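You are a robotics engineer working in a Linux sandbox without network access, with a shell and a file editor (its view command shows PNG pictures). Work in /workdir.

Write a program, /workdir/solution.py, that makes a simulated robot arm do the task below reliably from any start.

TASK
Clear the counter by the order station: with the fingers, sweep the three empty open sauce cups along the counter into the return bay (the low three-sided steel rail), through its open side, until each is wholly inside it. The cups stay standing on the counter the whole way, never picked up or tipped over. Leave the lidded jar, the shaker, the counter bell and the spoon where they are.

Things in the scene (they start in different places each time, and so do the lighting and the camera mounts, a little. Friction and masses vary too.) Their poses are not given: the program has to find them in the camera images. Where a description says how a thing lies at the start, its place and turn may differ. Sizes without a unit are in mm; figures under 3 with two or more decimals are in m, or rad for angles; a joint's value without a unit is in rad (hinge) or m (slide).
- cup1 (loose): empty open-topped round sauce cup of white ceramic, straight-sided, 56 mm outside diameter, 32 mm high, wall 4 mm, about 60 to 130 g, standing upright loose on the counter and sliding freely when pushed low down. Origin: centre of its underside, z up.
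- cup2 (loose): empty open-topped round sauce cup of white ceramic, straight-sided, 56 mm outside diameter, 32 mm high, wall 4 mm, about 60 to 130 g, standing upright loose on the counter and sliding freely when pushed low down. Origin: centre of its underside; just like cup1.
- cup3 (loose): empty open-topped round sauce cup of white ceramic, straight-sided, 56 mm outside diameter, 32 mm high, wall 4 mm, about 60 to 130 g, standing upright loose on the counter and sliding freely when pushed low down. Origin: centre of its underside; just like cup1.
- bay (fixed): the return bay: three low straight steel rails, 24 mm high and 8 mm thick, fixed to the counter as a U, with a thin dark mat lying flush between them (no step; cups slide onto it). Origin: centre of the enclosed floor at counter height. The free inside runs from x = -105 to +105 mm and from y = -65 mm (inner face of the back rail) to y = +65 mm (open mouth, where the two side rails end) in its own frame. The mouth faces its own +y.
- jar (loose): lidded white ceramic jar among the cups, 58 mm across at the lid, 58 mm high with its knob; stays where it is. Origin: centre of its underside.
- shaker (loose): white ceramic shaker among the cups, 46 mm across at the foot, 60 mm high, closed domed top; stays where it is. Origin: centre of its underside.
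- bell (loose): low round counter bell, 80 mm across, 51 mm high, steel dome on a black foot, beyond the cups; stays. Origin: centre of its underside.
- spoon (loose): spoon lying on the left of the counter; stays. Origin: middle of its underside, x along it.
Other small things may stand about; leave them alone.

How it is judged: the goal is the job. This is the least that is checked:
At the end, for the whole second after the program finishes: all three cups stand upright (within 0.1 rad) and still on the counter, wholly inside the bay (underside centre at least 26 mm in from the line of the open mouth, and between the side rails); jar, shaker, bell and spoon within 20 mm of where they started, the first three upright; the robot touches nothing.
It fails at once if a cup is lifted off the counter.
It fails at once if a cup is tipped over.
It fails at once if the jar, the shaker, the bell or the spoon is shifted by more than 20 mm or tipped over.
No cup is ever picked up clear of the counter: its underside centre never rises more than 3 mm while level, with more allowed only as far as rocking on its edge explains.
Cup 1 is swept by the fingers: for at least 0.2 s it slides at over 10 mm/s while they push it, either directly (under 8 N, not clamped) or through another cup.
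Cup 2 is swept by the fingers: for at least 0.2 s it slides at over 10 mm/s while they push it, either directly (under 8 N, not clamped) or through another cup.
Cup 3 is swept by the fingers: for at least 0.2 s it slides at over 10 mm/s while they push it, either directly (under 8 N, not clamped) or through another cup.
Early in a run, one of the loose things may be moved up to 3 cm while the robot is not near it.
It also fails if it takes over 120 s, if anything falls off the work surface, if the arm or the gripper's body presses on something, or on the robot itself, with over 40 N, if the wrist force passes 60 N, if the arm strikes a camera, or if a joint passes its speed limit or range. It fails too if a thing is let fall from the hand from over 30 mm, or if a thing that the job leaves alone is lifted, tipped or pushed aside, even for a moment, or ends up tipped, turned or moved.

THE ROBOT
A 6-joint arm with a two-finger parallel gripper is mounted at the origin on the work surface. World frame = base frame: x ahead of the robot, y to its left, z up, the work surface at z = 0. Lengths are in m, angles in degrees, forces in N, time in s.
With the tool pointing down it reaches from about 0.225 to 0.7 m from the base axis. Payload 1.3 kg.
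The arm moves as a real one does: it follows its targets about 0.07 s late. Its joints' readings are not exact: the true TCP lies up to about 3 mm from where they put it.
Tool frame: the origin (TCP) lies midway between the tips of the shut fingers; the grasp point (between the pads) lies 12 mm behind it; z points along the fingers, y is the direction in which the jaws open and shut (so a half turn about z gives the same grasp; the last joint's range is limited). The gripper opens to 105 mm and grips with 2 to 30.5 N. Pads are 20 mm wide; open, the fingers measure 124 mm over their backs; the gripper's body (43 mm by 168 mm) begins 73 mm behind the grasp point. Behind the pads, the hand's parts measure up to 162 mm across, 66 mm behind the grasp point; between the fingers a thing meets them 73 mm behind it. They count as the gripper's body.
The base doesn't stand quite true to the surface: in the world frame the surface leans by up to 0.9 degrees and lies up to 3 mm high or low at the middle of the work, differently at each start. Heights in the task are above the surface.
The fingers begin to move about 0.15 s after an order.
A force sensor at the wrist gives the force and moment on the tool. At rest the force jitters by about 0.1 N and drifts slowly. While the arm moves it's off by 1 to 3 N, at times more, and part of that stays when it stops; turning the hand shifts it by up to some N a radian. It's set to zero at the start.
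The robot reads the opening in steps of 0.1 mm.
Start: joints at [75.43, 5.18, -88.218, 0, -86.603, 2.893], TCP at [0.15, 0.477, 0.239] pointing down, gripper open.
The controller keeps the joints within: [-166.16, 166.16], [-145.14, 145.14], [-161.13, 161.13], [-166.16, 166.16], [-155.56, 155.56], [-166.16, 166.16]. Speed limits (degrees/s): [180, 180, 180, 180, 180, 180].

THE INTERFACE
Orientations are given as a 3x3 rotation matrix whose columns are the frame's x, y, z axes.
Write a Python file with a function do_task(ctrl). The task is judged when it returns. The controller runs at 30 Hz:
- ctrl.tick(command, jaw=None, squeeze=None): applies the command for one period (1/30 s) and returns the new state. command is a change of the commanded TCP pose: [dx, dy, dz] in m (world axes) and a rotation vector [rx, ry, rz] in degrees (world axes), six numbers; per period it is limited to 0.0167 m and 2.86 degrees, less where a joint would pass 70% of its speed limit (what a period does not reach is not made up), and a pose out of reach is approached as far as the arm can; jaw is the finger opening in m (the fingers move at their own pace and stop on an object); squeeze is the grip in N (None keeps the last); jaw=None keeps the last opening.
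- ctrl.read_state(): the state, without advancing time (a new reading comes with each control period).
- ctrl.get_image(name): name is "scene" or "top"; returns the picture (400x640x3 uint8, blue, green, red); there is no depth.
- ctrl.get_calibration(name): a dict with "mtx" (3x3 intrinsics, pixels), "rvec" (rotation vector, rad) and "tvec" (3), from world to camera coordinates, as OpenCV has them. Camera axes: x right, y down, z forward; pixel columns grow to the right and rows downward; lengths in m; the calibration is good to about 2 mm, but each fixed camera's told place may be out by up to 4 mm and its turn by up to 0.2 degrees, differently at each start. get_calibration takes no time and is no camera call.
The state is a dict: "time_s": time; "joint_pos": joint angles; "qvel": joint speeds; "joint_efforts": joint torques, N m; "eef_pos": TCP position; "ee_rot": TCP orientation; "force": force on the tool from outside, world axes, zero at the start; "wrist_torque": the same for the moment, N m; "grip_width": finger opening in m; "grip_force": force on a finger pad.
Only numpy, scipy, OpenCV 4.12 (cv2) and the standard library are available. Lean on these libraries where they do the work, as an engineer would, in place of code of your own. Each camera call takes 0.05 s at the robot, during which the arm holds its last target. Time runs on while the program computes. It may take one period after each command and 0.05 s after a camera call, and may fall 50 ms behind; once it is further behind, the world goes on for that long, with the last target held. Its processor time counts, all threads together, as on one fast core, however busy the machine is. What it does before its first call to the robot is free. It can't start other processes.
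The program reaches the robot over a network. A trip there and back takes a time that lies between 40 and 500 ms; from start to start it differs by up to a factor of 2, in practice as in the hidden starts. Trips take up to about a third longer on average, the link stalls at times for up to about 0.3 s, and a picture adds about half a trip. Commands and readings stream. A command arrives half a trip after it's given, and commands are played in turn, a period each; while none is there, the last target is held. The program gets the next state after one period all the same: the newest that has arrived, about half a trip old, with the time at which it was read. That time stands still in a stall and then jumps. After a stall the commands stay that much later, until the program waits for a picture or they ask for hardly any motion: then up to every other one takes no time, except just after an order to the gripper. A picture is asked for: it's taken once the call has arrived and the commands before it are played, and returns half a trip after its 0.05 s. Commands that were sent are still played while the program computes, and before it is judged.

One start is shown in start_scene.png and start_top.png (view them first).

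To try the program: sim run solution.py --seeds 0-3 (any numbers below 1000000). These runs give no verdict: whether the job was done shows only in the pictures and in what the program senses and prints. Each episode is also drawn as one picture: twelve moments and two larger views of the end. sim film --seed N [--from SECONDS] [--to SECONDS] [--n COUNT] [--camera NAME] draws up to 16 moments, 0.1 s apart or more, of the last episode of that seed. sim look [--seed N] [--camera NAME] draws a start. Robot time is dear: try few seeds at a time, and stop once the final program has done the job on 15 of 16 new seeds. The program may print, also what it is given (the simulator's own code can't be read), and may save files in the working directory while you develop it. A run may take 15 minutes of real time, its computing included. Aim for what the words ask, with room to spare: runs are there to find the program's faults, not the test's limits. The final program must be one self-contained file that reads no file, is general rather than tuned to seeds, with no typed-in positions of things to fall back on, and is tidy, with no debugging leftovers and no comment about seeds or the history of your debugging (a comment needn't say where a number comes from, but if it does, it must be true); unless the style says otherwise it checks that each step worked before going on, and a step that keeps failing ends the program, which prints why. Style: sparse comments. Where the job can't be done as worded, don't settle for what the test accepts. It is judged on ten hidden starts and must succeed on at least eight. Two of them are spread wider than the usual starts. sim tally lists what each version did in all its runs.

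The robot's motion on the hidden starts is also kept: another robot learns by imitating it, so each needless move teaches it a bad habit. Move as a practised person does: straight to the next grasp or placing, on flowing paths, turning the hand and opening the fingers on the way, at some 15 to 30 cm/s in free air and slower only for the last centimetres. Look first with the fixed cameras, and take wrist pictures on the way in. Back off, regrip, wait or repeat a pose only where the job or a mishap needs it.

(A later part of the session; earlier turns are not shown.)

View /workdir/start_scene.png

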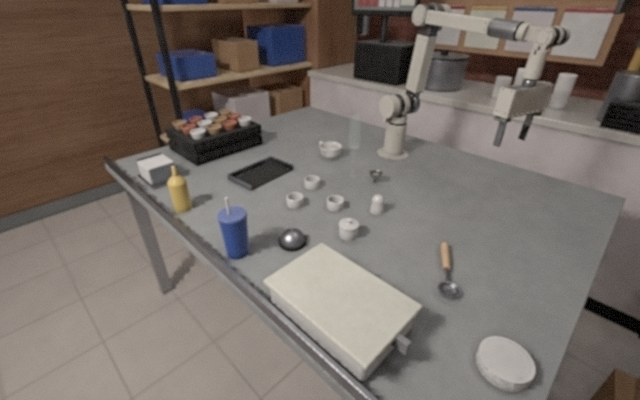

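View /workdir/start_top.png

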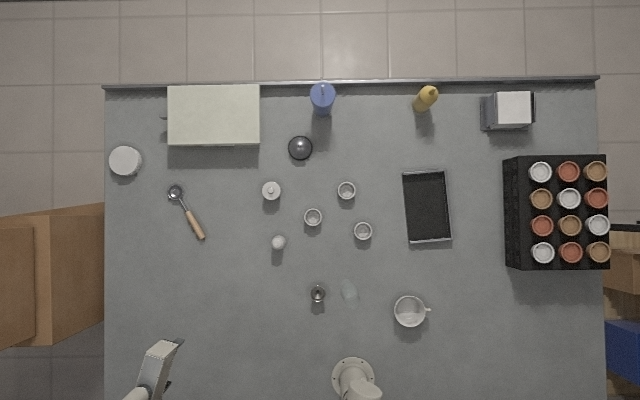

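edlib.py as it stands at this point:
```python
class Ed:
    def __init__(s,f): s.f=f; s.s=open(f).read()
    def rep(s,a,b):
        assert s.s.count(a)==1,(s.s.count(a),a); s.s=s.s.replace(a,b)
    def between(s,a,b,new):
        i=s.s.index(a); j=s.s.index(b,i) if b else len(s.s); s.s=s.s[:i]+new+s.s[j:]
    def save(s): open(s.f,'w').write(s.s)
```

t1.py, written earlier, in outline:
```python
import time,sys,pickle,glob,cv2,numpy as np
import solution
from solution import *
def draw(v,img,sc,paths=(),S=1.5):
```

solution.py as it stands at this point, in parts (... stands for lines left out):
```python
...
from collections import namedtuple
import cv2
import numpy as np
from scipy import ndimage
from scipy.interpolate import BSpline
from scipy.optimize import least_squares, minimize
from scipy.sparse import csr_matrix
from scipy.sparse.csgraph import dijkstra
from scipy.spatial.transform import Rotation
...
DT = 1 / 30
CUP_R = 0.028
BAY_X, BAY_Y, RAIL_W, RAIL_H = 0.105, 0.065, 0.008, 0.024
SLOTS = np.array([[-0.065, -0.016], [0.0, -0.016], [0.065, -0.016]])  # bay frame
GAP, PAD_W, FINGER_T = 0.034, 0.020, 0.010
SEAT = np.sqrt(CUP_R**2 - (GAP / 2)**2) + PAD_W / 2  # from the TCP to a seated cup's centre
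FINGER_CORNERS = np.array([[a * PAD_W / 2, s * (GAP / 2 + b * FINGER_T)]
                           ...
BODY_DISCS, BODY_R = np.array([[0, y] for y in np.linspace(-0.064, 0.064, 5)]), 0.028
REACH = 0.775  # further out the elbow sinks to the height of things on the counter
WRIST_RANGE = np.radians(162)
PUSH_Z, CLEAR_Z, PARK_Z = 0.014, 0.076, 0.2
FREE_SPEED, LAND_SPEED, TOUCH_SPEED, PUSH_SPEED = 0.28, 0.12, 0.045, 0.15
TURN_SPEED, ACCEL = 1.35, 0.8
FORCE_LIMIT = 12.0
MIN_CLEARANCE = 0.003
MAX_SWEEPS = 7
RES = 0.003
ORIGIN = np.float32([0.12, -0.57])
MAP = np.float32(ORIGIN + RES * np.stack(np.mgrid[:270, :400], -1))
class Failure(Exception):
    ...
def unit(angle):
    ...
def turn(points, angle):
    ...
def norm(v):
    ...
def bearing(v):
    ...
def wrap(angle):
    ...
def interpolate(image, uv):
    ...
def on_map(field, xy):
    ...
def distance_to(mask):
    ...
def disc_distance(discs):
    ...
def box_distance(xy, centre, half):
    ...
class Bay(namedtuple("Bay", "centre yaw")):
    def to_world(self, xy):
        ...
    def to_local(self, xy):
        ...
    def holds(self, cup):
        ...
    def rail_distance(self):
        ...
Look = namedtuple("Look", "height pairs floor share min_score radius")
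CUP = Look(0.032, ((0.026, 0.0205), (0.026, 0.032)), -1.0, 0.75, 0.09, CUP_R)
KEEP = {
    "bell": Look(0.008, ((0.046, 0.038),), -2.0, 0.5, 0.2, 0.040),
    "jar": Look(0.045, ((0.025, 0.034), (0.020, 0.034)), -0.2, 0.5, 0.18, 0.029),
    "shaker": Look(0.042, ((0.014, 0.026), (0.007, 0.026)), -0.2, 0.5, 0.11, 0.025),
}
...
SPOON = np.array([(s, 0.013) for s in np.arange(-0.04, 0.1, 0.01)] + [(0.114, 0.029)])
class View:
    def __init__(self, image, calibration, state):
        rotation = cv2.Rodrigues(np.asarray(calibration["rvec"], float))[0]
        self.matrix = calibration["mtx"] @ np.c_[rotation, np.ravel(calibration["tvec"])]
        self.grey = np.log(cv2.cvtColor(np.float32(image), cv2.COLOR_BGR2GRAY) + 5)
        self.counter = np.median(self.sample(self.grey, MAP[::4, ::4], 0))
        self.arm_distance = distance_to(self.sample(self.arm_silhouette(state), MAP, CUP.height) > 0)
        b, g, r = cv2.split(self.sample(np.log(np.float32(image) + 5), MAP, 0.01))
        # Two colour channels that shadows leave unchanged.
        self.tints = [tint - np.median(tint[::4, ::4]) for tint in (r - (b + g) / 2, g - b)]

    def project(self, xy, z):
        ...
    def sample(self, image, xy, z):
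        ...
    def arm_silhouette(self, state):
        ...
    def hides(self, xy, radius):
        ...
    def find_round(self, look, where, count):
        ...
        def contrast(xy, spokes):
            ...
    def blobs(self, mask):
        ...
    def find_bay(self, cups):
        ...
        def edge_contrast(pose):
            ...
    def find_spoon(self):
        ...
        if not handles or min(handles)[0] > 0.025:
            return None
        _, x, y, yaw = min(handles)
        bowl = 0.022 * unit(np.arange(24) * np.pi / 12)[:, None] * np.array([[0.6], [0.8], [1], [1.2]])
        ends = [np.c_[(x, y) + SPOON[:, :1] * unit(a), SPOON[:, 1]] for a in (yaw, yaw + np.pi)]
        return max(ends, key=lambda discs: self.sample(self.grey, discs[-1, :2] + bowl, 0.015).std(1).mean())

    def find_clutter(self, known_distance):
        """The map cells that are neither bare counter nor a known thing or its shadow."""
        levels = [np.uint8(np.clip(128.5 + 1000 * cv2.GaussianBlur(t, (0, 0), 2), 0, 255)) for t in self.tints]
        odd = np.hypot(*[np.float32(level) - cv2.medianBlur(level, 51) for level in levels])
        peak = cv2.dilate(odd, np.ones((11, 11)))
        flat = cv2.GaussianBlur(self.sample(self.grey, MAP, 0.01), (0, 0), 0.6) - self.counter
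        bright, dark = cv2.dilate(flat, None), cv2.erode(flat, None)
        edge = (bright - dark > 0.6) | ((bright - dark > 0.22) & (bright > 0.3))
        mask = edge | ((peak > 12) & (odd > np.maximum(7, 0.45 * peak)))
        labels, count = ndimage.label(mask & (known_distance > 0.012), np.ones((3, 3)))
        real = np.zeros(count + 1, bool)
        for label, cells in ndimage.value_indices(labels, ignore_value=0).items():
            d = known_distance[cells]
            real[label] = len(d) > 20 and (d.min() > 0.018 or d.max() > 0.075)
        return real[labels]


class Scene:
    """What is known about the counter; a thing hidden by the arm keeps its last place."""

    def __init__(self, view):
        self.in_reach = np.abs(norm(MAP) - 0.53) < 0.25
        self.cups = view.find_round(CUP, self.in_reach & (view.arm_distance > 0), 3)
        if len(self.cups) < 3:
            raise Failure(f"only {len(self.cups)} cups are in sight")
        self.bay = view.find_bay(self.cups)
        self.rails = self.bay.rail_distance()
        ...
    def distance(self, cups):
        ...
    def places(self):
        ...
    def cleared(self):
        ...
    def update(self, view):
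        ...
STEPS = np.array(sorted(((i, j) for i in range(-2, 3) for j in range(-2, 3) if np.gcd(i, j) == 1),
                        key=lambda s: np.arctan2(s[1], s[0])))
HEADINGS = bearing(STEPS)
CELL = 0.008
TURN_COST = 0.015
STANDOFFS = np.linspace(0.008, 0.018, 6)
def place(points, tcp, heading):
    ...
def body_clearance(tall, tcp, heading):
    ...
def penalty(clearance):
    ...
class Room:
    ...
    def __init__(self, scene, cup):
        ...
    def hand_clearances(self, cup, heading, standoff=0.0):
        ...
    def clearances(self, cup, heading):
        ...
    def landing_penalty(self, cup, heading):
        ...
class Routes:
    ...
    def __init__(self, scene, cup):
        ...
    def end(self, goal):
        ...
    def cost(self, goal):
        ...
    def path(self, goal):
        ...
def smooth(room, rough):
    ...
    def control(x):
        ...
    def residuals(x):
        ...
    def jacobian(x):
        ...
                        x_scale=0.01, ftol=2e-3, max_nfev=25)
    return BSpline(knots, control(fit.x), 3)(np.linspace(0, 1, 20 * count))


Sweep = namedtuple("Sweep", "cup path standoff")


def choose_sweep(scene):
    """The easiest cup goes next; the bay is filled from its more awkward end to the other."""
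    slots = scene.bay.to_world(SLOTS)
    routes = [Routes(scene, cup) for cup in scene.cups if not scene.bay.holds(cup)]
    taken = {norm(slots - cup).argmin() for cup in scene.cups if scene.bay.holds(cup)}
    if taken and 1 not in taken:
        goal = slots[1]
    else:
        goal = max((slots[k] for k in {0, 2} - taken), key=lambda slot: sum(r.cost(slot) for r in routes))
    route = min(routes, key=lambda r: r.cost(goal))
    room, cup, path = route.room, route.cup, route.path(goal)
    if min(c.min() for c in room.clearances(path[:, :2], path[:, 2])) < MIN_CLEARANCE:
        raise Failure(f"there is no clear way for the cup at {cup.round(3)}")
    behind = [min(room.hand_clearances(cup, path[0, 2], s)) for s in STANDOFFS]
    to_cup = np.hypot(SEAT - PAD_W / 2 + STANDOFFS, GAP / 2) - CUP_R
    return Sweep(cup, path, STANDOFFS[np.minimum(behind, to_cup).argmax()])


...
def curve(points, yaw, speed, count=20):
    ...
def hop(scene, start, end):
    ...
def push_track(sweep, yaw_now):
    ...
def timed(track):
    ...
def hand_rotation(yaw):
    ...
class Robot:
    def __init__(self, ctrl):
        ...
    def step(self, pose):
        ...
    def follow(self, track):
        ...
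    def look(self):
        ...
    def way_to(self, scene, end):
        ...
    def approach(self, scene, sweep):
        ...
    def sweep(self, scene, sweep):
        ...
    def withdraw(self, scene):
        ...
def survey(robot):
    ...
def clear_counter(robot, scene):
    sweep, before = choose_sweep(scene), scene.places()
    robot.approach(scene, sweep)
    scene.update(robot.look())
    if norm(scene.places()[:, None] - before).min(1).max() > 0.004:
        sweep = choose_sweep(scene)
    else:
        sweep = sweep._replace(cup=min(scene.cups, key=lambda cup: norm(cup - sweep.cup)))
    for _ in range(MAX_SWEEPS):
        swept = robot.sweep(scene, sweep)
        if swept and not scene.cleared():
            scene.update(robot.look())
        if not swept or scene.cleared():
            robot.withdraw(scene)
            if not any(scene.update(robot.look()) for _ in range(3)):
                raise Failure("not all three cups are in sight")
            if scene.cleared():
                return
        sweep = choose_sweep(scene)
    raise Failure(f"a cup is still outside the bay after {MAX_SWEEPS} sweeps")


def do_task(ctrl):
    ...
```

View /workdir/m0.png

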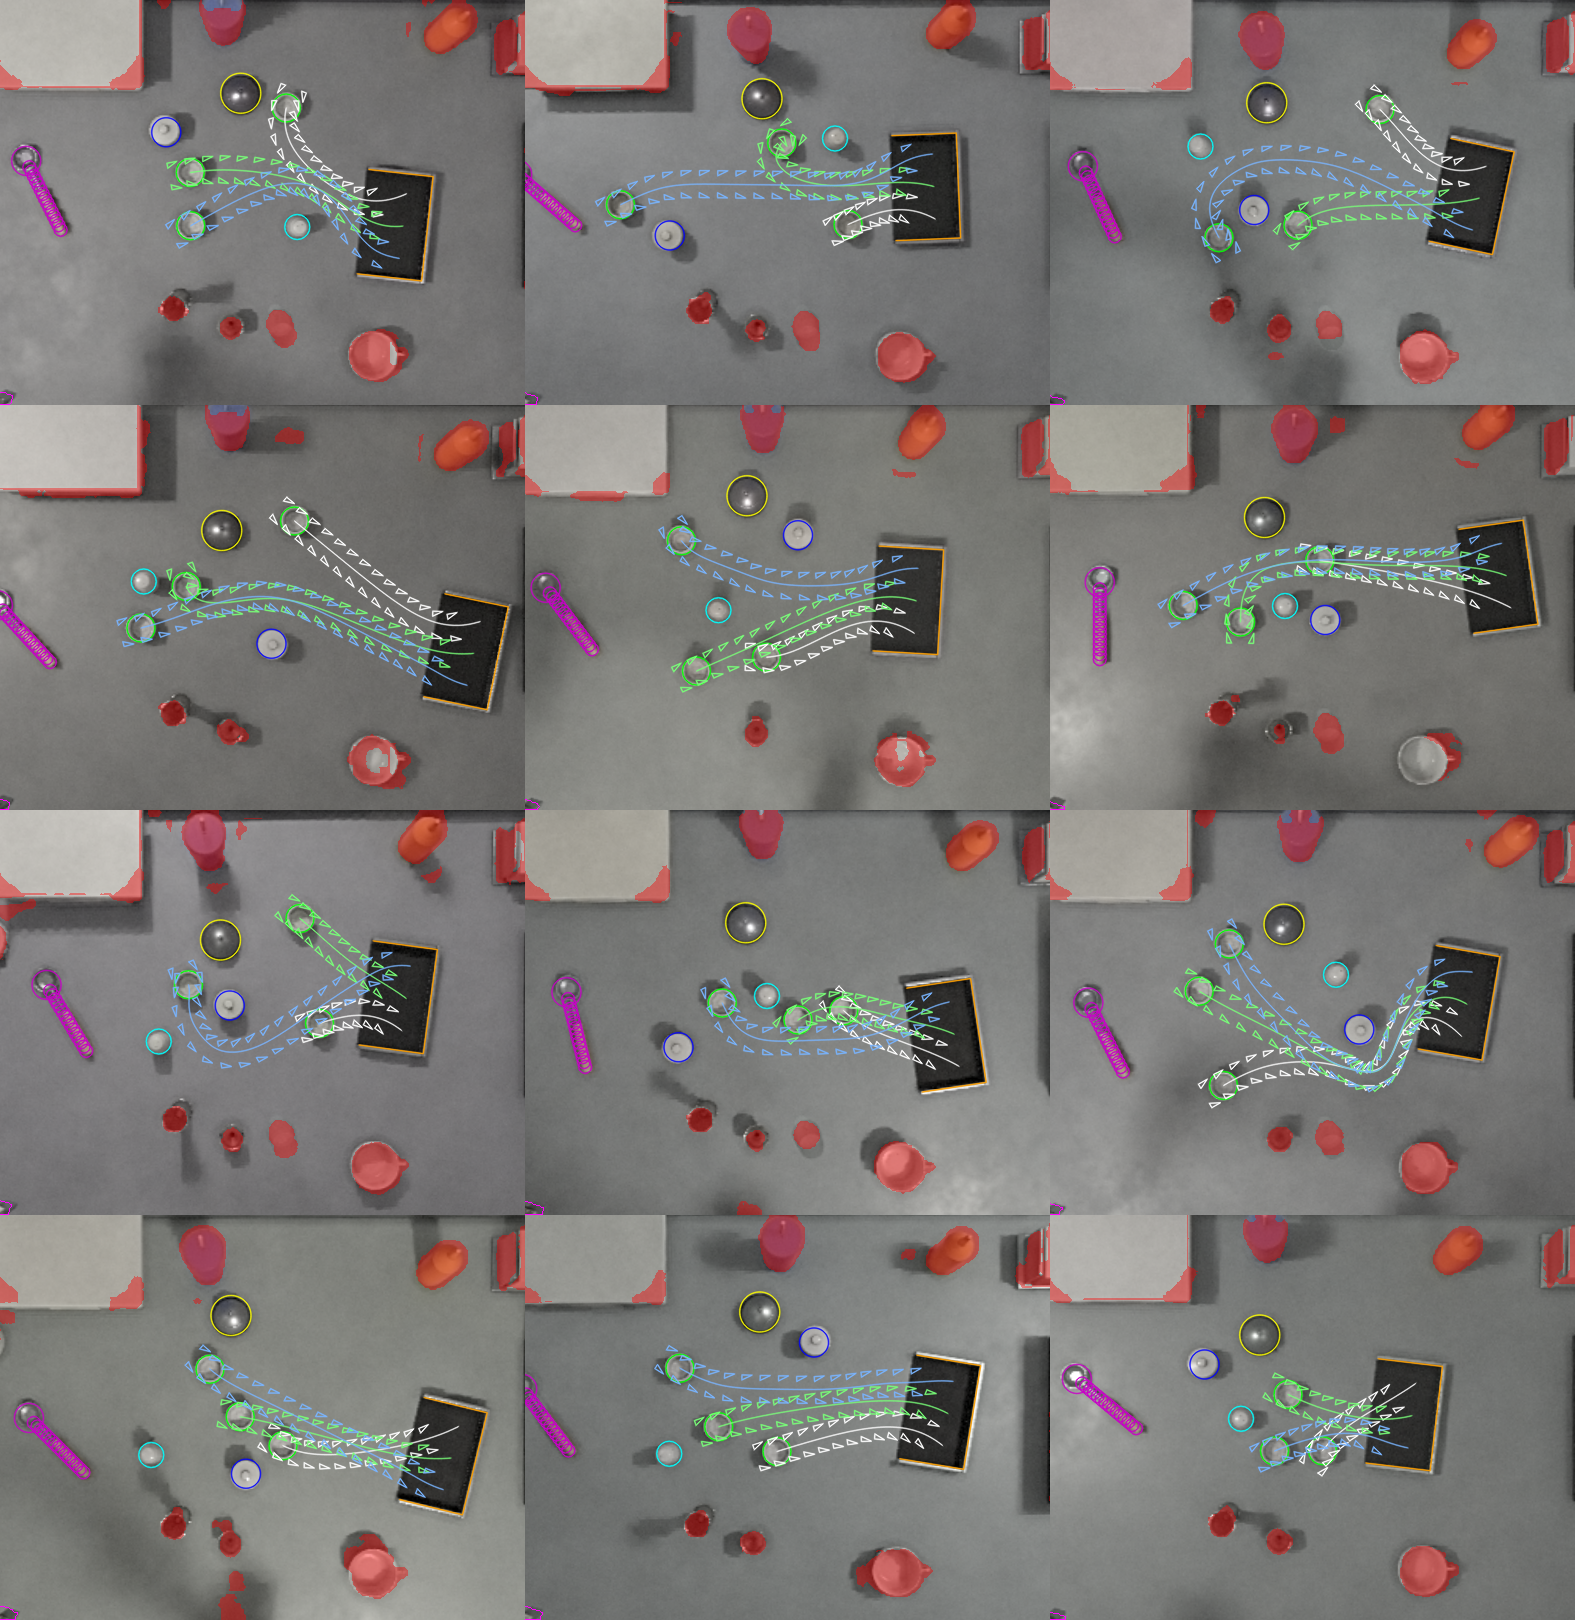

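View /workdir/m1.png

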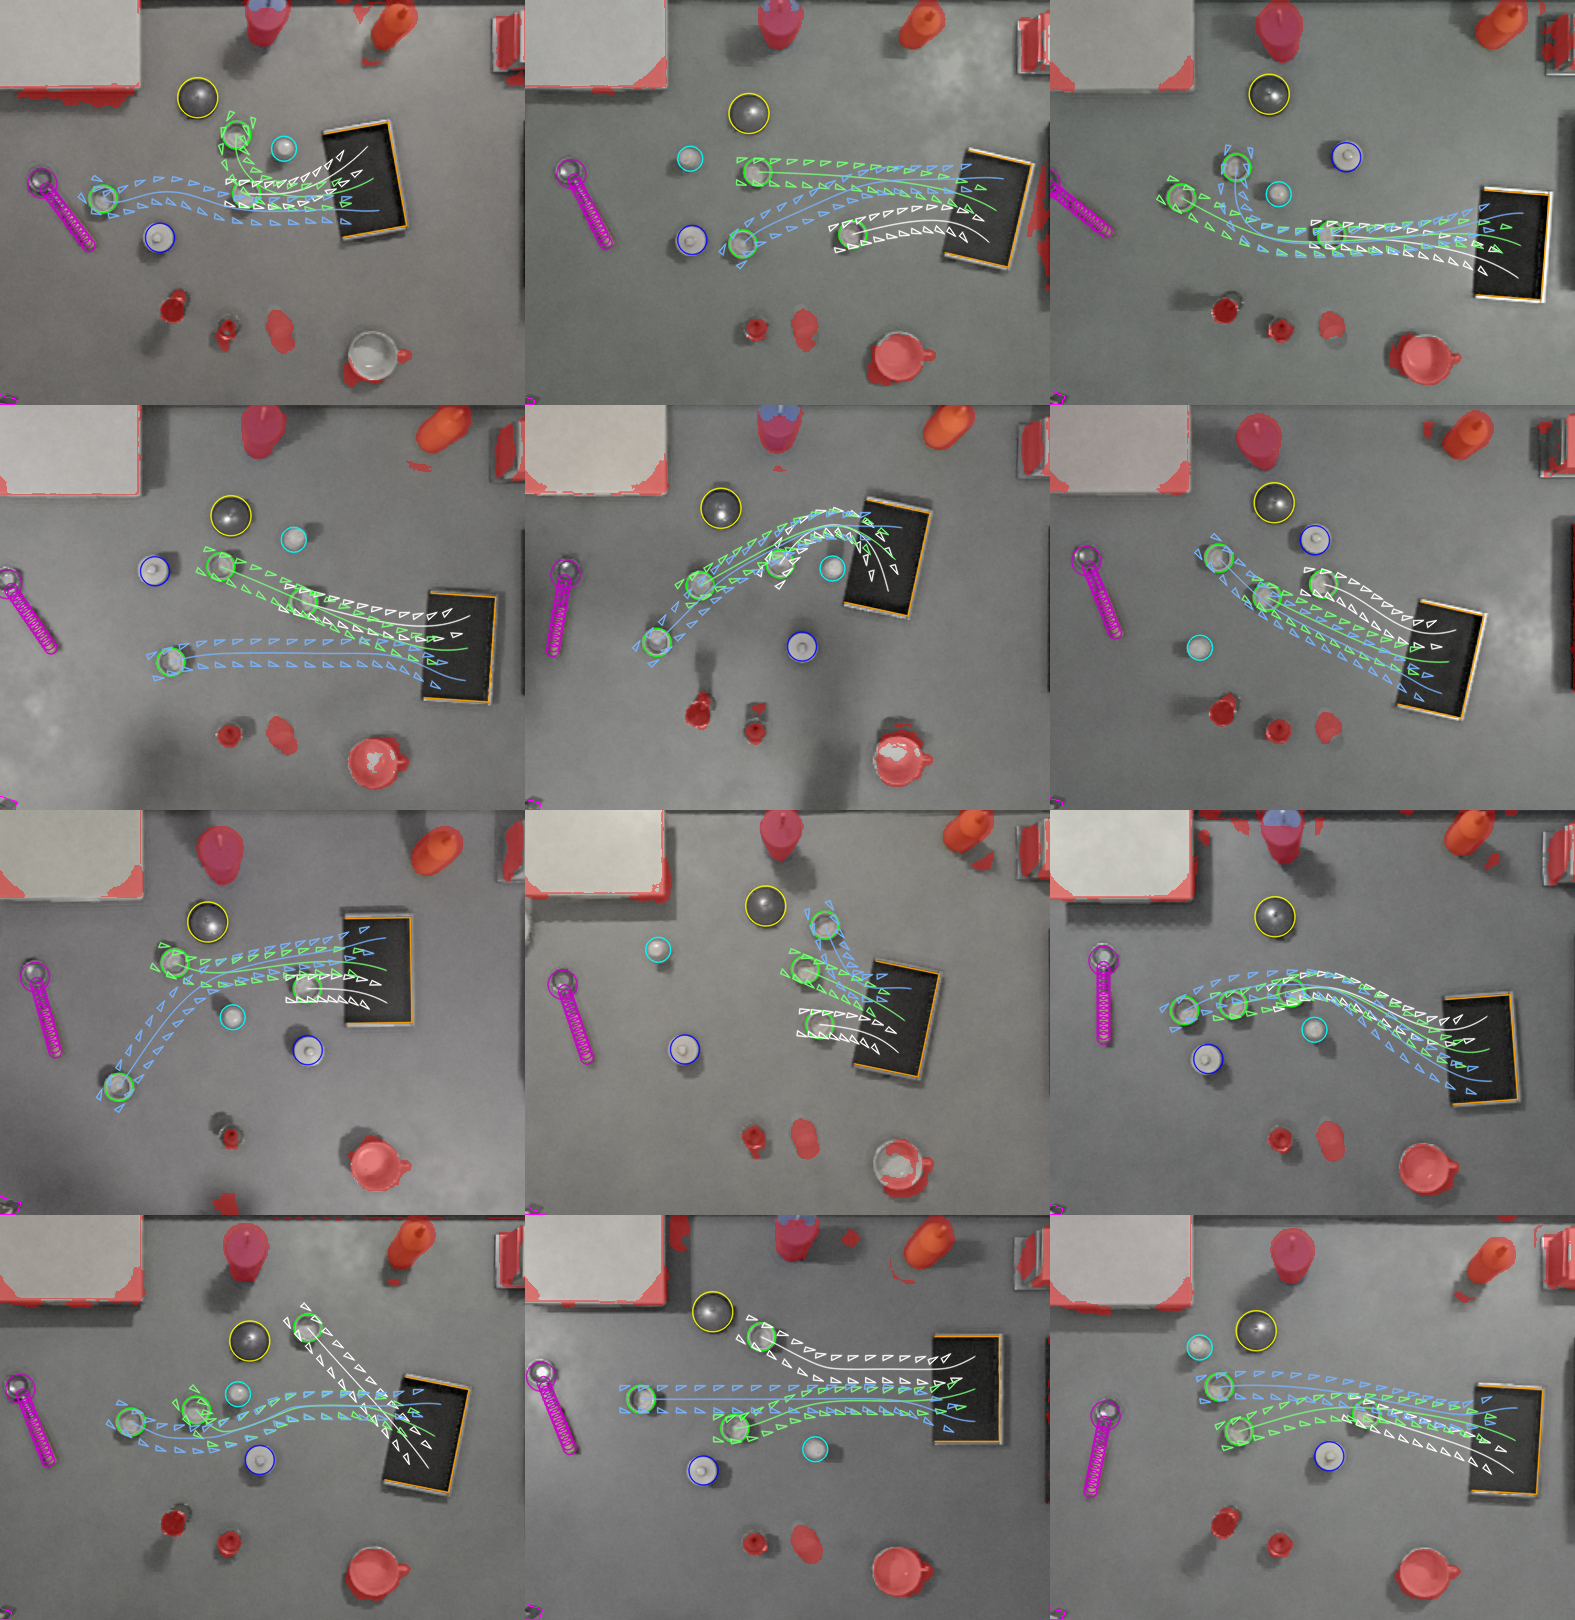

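```bash
cd /workdir; python3 - <<'E'
from edlib import Ed
e=Ed('solution.py')
e.between("    def find_clutter","class Scene",'''    def find_clutter(self, known_distance):
        """The map cells that are neither bare counter nor a known thing or its shadow."""
        flat = cv2.GaussianBlur(self.sample(self.grey, MAP, 0.01), (0, 0), 0.6)
        flat -= np.minimum(self.counter, cv2.medianBlur(np.uint8(45 * flat), 51) / 45)
        levels = [np.uint8(np.clip(128.5 + 1000 * cv2.GaussianBlur(t, (0, 0), 2), 0, 255)) for t in self.tints]
        odd = np.hypot(*[np.float32(level) - cv2.medianBlur(level, 51) for level in levels])
        odd += 20 * np.minimum(cv2.GaussianBlur(flat, (0, 0), 2), 0)  # shadows are slightly tinted
        peak = cv2.dilate(odd, np.ones((11, 11)))
        bright, dark = cv2.dilate(flat, None), cv2.erode(flat, None)
        edge = (bright - dark > 0.6) | ((bright - dark > 0.22) & (bright > 0.27))
        mask = edge | ((peak > 12) & (odd > np.maximum(7, 0.45 * peak)))
        labels, count = ndimage.label(mask & (known_distance > 0.012), np.ones((3, 3)))
        real = np.zeros(count + 1, bool)
        for label, cells in ndimage.value_indices(labels, ignore_value=0).items():
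            d = known_distance[cells]
            real[label] = len(d) > 35 and (d.min() > 0.018 or d.max() > 0.075)
        # The top of a tall thing stands nearer to the camera's foot than it appears on the map.
        apparent = self.eye[:2] + (MAP - self.eye[:2]) * self.eye[2] / (self.eye[2] - 0.07)
        return real[labels] | (on_map(np.float32(real[labels]), apparent) > 0.5)


''')
e.rep("        self.grey = np.log(","        self.eye = -rotation.T @ np.ravel(calibration[\"tvec\"])\n        self.grey = np.log(")
e.save()
E
cat > wrap.py <<'E'

import pickle as _pk, time as _tm
_do=do_task
def do_task(ctrl):
    L=dict(ticks=[],looks=[],sweeps=[],cal=ctrl.get_calibration('top'))
    class C:
        def __getattr__(s,n): return getattr(ctrl,n)
        def tick(s,c,**k):
            st=ctrl.tick(c,**k); L['ticks'].append((c,st)); return st
        def get_image(s,n):
            im=ctrl.get_image(n); L['looks'].append((im,ctrl.read_state())); return im
    up=Scene.update; cs=choose_sweep
    def update(s,v):
        b=s.places(); r=up(s,v); a=s.places(); d=norm(a[:,None]-b).min(1)
        print('  look t=%.1f'%L['looks'][-1][1]['time_s'],'all' if r else '   ','moved',(d*1e3).round().astype(int),'bay',[(s.bay.to_local(c)*1e3).round().astype(int).tolist() for c in s.cups if norm(s.bay.to_local(c))<.11])
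        L['scene']=dict(cups=s.cups,keep=dict(s.keep),bay=tuple(s.bay)); return r
    def choose(s):
        t=_tm.process_time(); r=cs(s); t=_tm.process_time()-t; L['sweeps'].append(tuple(r))
        print('  plan %.2fs'%t,r.cup.round(3),'->',(s.bay.to_local(r.path[-1,:2])*1e3).round(),'cl',[int(min(c.min(),.099)*1e3) for c in Room(s,r.cup).clearances(r.path[:,:2],r.path[:,2])],len(s.keep)); return r
    Scene.update=update; globals()['choose_sweep']=choose
    try: _do(C())
    finally:
        Scene.update=up; globals()['choose_sweep']=cs
        n='/workdir/data/r_%d.pkl'%int(_tm.time()*1000); _pk.dump(L,open(n,'wb')); print('  ',n[14:])
E
export OMP_NUM_THREADS=1 OPENBLAS_NUM_THREADS=1; python3 t1.py | cut -c1-150; cat solution.py wrap.py > dev.py; sim run dev.py --seeds 0-1
```

```text
0 0.48 4 [0.37 cl=[16, 23, 52, 31] so=18 sl=7] [0.23 cl=[15, 27, 79, 99] so=18 sl=3] [0.18 cl=[13, 19, 37, 99] so=18 sl=3]
1 0.41 4 [0.25 cl=[16, 31, 91, 99] so=18 sl=2] [0.29 cl=[14, 18, 47, 99] so=18 sl=7] [0.31 cl=[14, 18, 81, 99] so=18 sl=4]
2 0.44 4 [0.29 cl=[15, 30, 50, 39] so=18 sl=2] [0.23 cl=[15, 25, 67, 99] so=18 sl=5] [0.23 cl=[14, 18, 43, 99] so=18 sl=3]
3 0.34 4 [0.37 cl=[11, 24, 23, 56] so=18 sl=4] [0.38 cl=[11, 20, 36, 99] so=18 sl=7] [0.29 cl=[14, 18, 35, 99] so=18 sl=3]
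4 0.39 4 [0.35 cl=[15, 30, 42, 99] so=18 sl=4] [0.23 cl=[14, 28, 33, 99] so=18 sl=2] [0.21 cl=[14, 18, 22, 37] so=12 sl=7]
5 0.34 4 [0.31 cl=[15, 34, 82, 99] so=18 sl=1] [0.28 cl=[14, 29, 84, 99] so=18 sl=2] [0.27 cl=[13, 18, 55, 63] so=18 sl=3]
6 0.30 4 [0.18 cl=[16, 30, 99, 99] so=18 sl=2] [0.19 cl=[15, 37, 99, 42] so=18 sl=2] [0.27 cl=[14, 18, 29, 99] so=18 sl=7]
7 0.35 4 [0.21 cl=[16, 30, 87, 99] so=18 sl=3] [0.19 cl=[14, 22, 93, 99] so=18 sl=7] [0.21 cl=[14, 18, 57, 99] so=18 sl=3]
8 0.33 4 [0.57 cl=[16, 18, 13, 99] so=18 sl=7] [0.43 cl=[15, 18, 13, 99] so=18 sl=8] [0.31 cl=[10, 12, 34, 52] so=18 sl=8]
9 0.41 4 [0.38 cl=[16, 28, 70, 99] so=18 sl=5] [0.32 cl=[15, 33, 70, 99] so=18 sl=2] [0.20 cl=[13, 18, 50, 99] so=18 sl=3]
10 0.35 4 [0.28 cl=[15, 30, 53, 99] so=18 sl=2] [0.26 cl=[15, 30, 59, 99] so=18 sl=2] [0.21 cl=[14, 18, 41, 70] so=18 sl=4]
11 0.34 4 [0.14 cl=[15, 31, 99, 99] so=18 sl=3] [0.12 cl=[15, 33, 99, 99] so=18 sl=2] [0.11 cl=[13, 18, 45, 99] so=18 sl=2]
12 0.35 4 [0.31 cl=[16, 34, 99, 99] so=18 sl=1] [0.27 cl=[15, 28, 99, 80] so=18 sl=4] [0.31 cl=[14, 18, 83, 99] so=18 sl=5]
13 0.53 4 [0.31 cl=[16, 30, 64, 99] so=18 sl=2] [0.26 cl=[14, 32, 46, 99] so=18 sl=2] [0.18 cl=[14, 18, 42, 98] so=18 sl=5]
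14 0.37 4 [0.34 cl=[12, 28, 27, 99] so=18 sl=2] [0.32 cl=[15, 31, 37, 99] so=18 sl=2] [0.26 cl=[14, 19, 35, 99] so=18 sl=2]
15 0.34 4 [0.31 cl=[16, 30, 48, 99] so=18 sl=1] [0.33 cl=[15, 31, 73, 99] so=18 sl=2] [0.29 cl=[14, 19, 38, 99] so=18 sl=3]
16 0.31 4 [0.22 cl=[16, 36, 53, 77] so=18 sl=1] [0.20 cl=[14, 36, 48, 79] so=18 sl=1] [0.23 cl=[14, 19, 41, 70] so=18 sl=3]
17 0.29 4 [0.27 cl=[15, 26, 99, 99] so=18 sl=5] [0.24 cl=[14, 31, 56, 99] so=18 sl=2] [0.21 cl=[14, 18, 35, 81] so=18 sl=3]
18 0.30 4 [0.23 cl=[15, 30, 99, 99] so=18 sl=2] [0.23 cl=[15, 33, 46, 91] so=18 sl=2] [0.24 cl=[13, 18, 57, 84] so=18 sl=2]
19 0.29 4 [0.13 cl=[16, 31, 87, 99] so=18 sl=2] [0.09 cl=[15, 36, 99, 99] so=18 sl=2] [0.09 cl=[14, 18, 75, 46] so=18 sl=2]
20 0.34 4 [0.34 cl=[15, 33, 77, 99] so=18 sl=2] [0.29 cl=[15, 35, 99, 99] so=18 sl=3] [0.41 cl=[14, 18, 99, 99] so=18 sl=6]
21 0.31 4 [0.28 cl=[16, 39, 65, 47] so=18 sl=1] [0.35 cl=[12, 15, 68, 99] so=18 sl=3] [0.37 cl=[12, 14, 41, 99] so=18 sl=3]
22 0.36 4 [0.33 cl=[16, 29, 46, 64] so=16 sl=4] [0.26 cl=[15, 31, 88, 99] so=18 sl=4] [0.28 cl=[14, 18, 79, 99] so=18 sl=4]
23 0.38 4 [0.28 cl=[15, 33, 85, 99] so=18 sl=1] [0.26 cl=[15, 34, 46, 99] so=18 sl=2] [0.24 cl=[14, 18, 58, 99] so=18 sl=4]
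24 0.36 4 [0.41 cl=[13, 15, 49, 99] so=18 sl=3] [0.52 cl=[13, 15, 41, 99] so=18 sl=4] [0.23 cl=[13, 15, 38, 99] so=18 sl=5]
25 0.44 4 [0.44 cl=[15, 23, 82, 93] so=18 sl=2] [0.30 cl=[15, 22, 99, 99] so=18 sl=2] [0.23 cl=[14, 19, 21, 99] so=18 sl=3]
seed 0: ran (28.37 s, 0.52 s of it while the program computed)
  peaks (forces smoothed over 0.04 s; joint_speed as a share of its limit): {'wrist_N': 1.76, 'joint_speed': 0.36}
  printed:
      plan 0.60s [0.642 0.164] -> [-65. -16.] cl [15, 23, 82, 93] 4
      look t=2.9     moved [0 1 0 2 3 1 1 1 1 2 2] bay []
      look t=8.9     moved [ 1 17  0  2  3  0  0  1  1  2  2] bay [[-65, -16]]
      plan 0.35s [0.384 0.227] -> [  0. -16.] cl [15, 24, 21, 99] 4
      look t=17.2     moved [1 0 0 1 4 1 1 1 1 1 1] bay [[-65, -16], [0, -16]]
      plan 0.32s [0.547 0.179] -> [ 65. -16.] cl [13, 18, 99, 99] 4
      look t=26.9 all moved [0 1 1 1 1 1 1 3 3 0 0] bay [[-65, -16], [64, -16], [-1, -16]]
    All three cups are in the bay.
       r_1799216822202.pkl
seed 1: ran (30.4 s, 0.69 s of it while the program computed)
  peaks (forces smoothed over 0.04 s; joint_speed as a share of its limit): {'wrist_N': 1.31, 'joint_speed': 0.51}
  printed:
      plan 0.59s [0.551 0.059] -> [ 65. -16.] cl [13, 15, 49, 99] 4
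      look t=2.8     moved [1 0 0 1 2 0 0 1 1 1 1] bay []
      look t=9.1     moved [0 0 0 2 6 0 0 1 1 0 0] bay [[65, -16]]
      plan 0.54s [0.543 0.244] -> [ -0. -16.] cl [14, 16, 40, 99] 4
      look t=18.3     moved [0 0 0 2 6 0 0 1 1 0 0] bay [[65, -16], [0, -16]]
      plan 0.42s [0.436 0.226] -> [-65. -16.] cl [14, 16, 32, 99] 4
      look t=28.9 all moved [5 5 5 1 3 1 1 1 1 0 0] bay [[-65, -11], [-1, -11], [64, -11]]
    All three cups are in the bay.
       r_1799216824431.pkl
seed 0 drawn, picture: /workdir/pics/film_36_0.png
seed 1 drawn, picture: /workdir/pics/film_36_1.png
2 run
```

View /workdir/pics/film_36_0.png

```bash
cd /workdir; cat > t3.py <<'E'
import sys
from t1 import *
fs=sorted(glob.glob('data/r_*.pkl'))[-int(sys.argv[1]):]
ims=[]
for f in fs:
    L=pickle.load(open(f,'rb')); vs=[View(im,L['cal'],st) for im,st in L['looks']]
    sc=Scene(vs[0]); ims.append(draw(vs[0],L['looks'][0][0],sc,[s[1] for s in L['sweeps']]))
    for v,(im,st) in zip(vs[1:],L['looks'][1:]):
        sc.update(v); ims.append(draw(v,im,sc))
    ims+=[ims[0]*0]*(-len(ims)%3)
sheet(ims,'m')
E
python3 t3.py 2
```

View /workdir/m0.png

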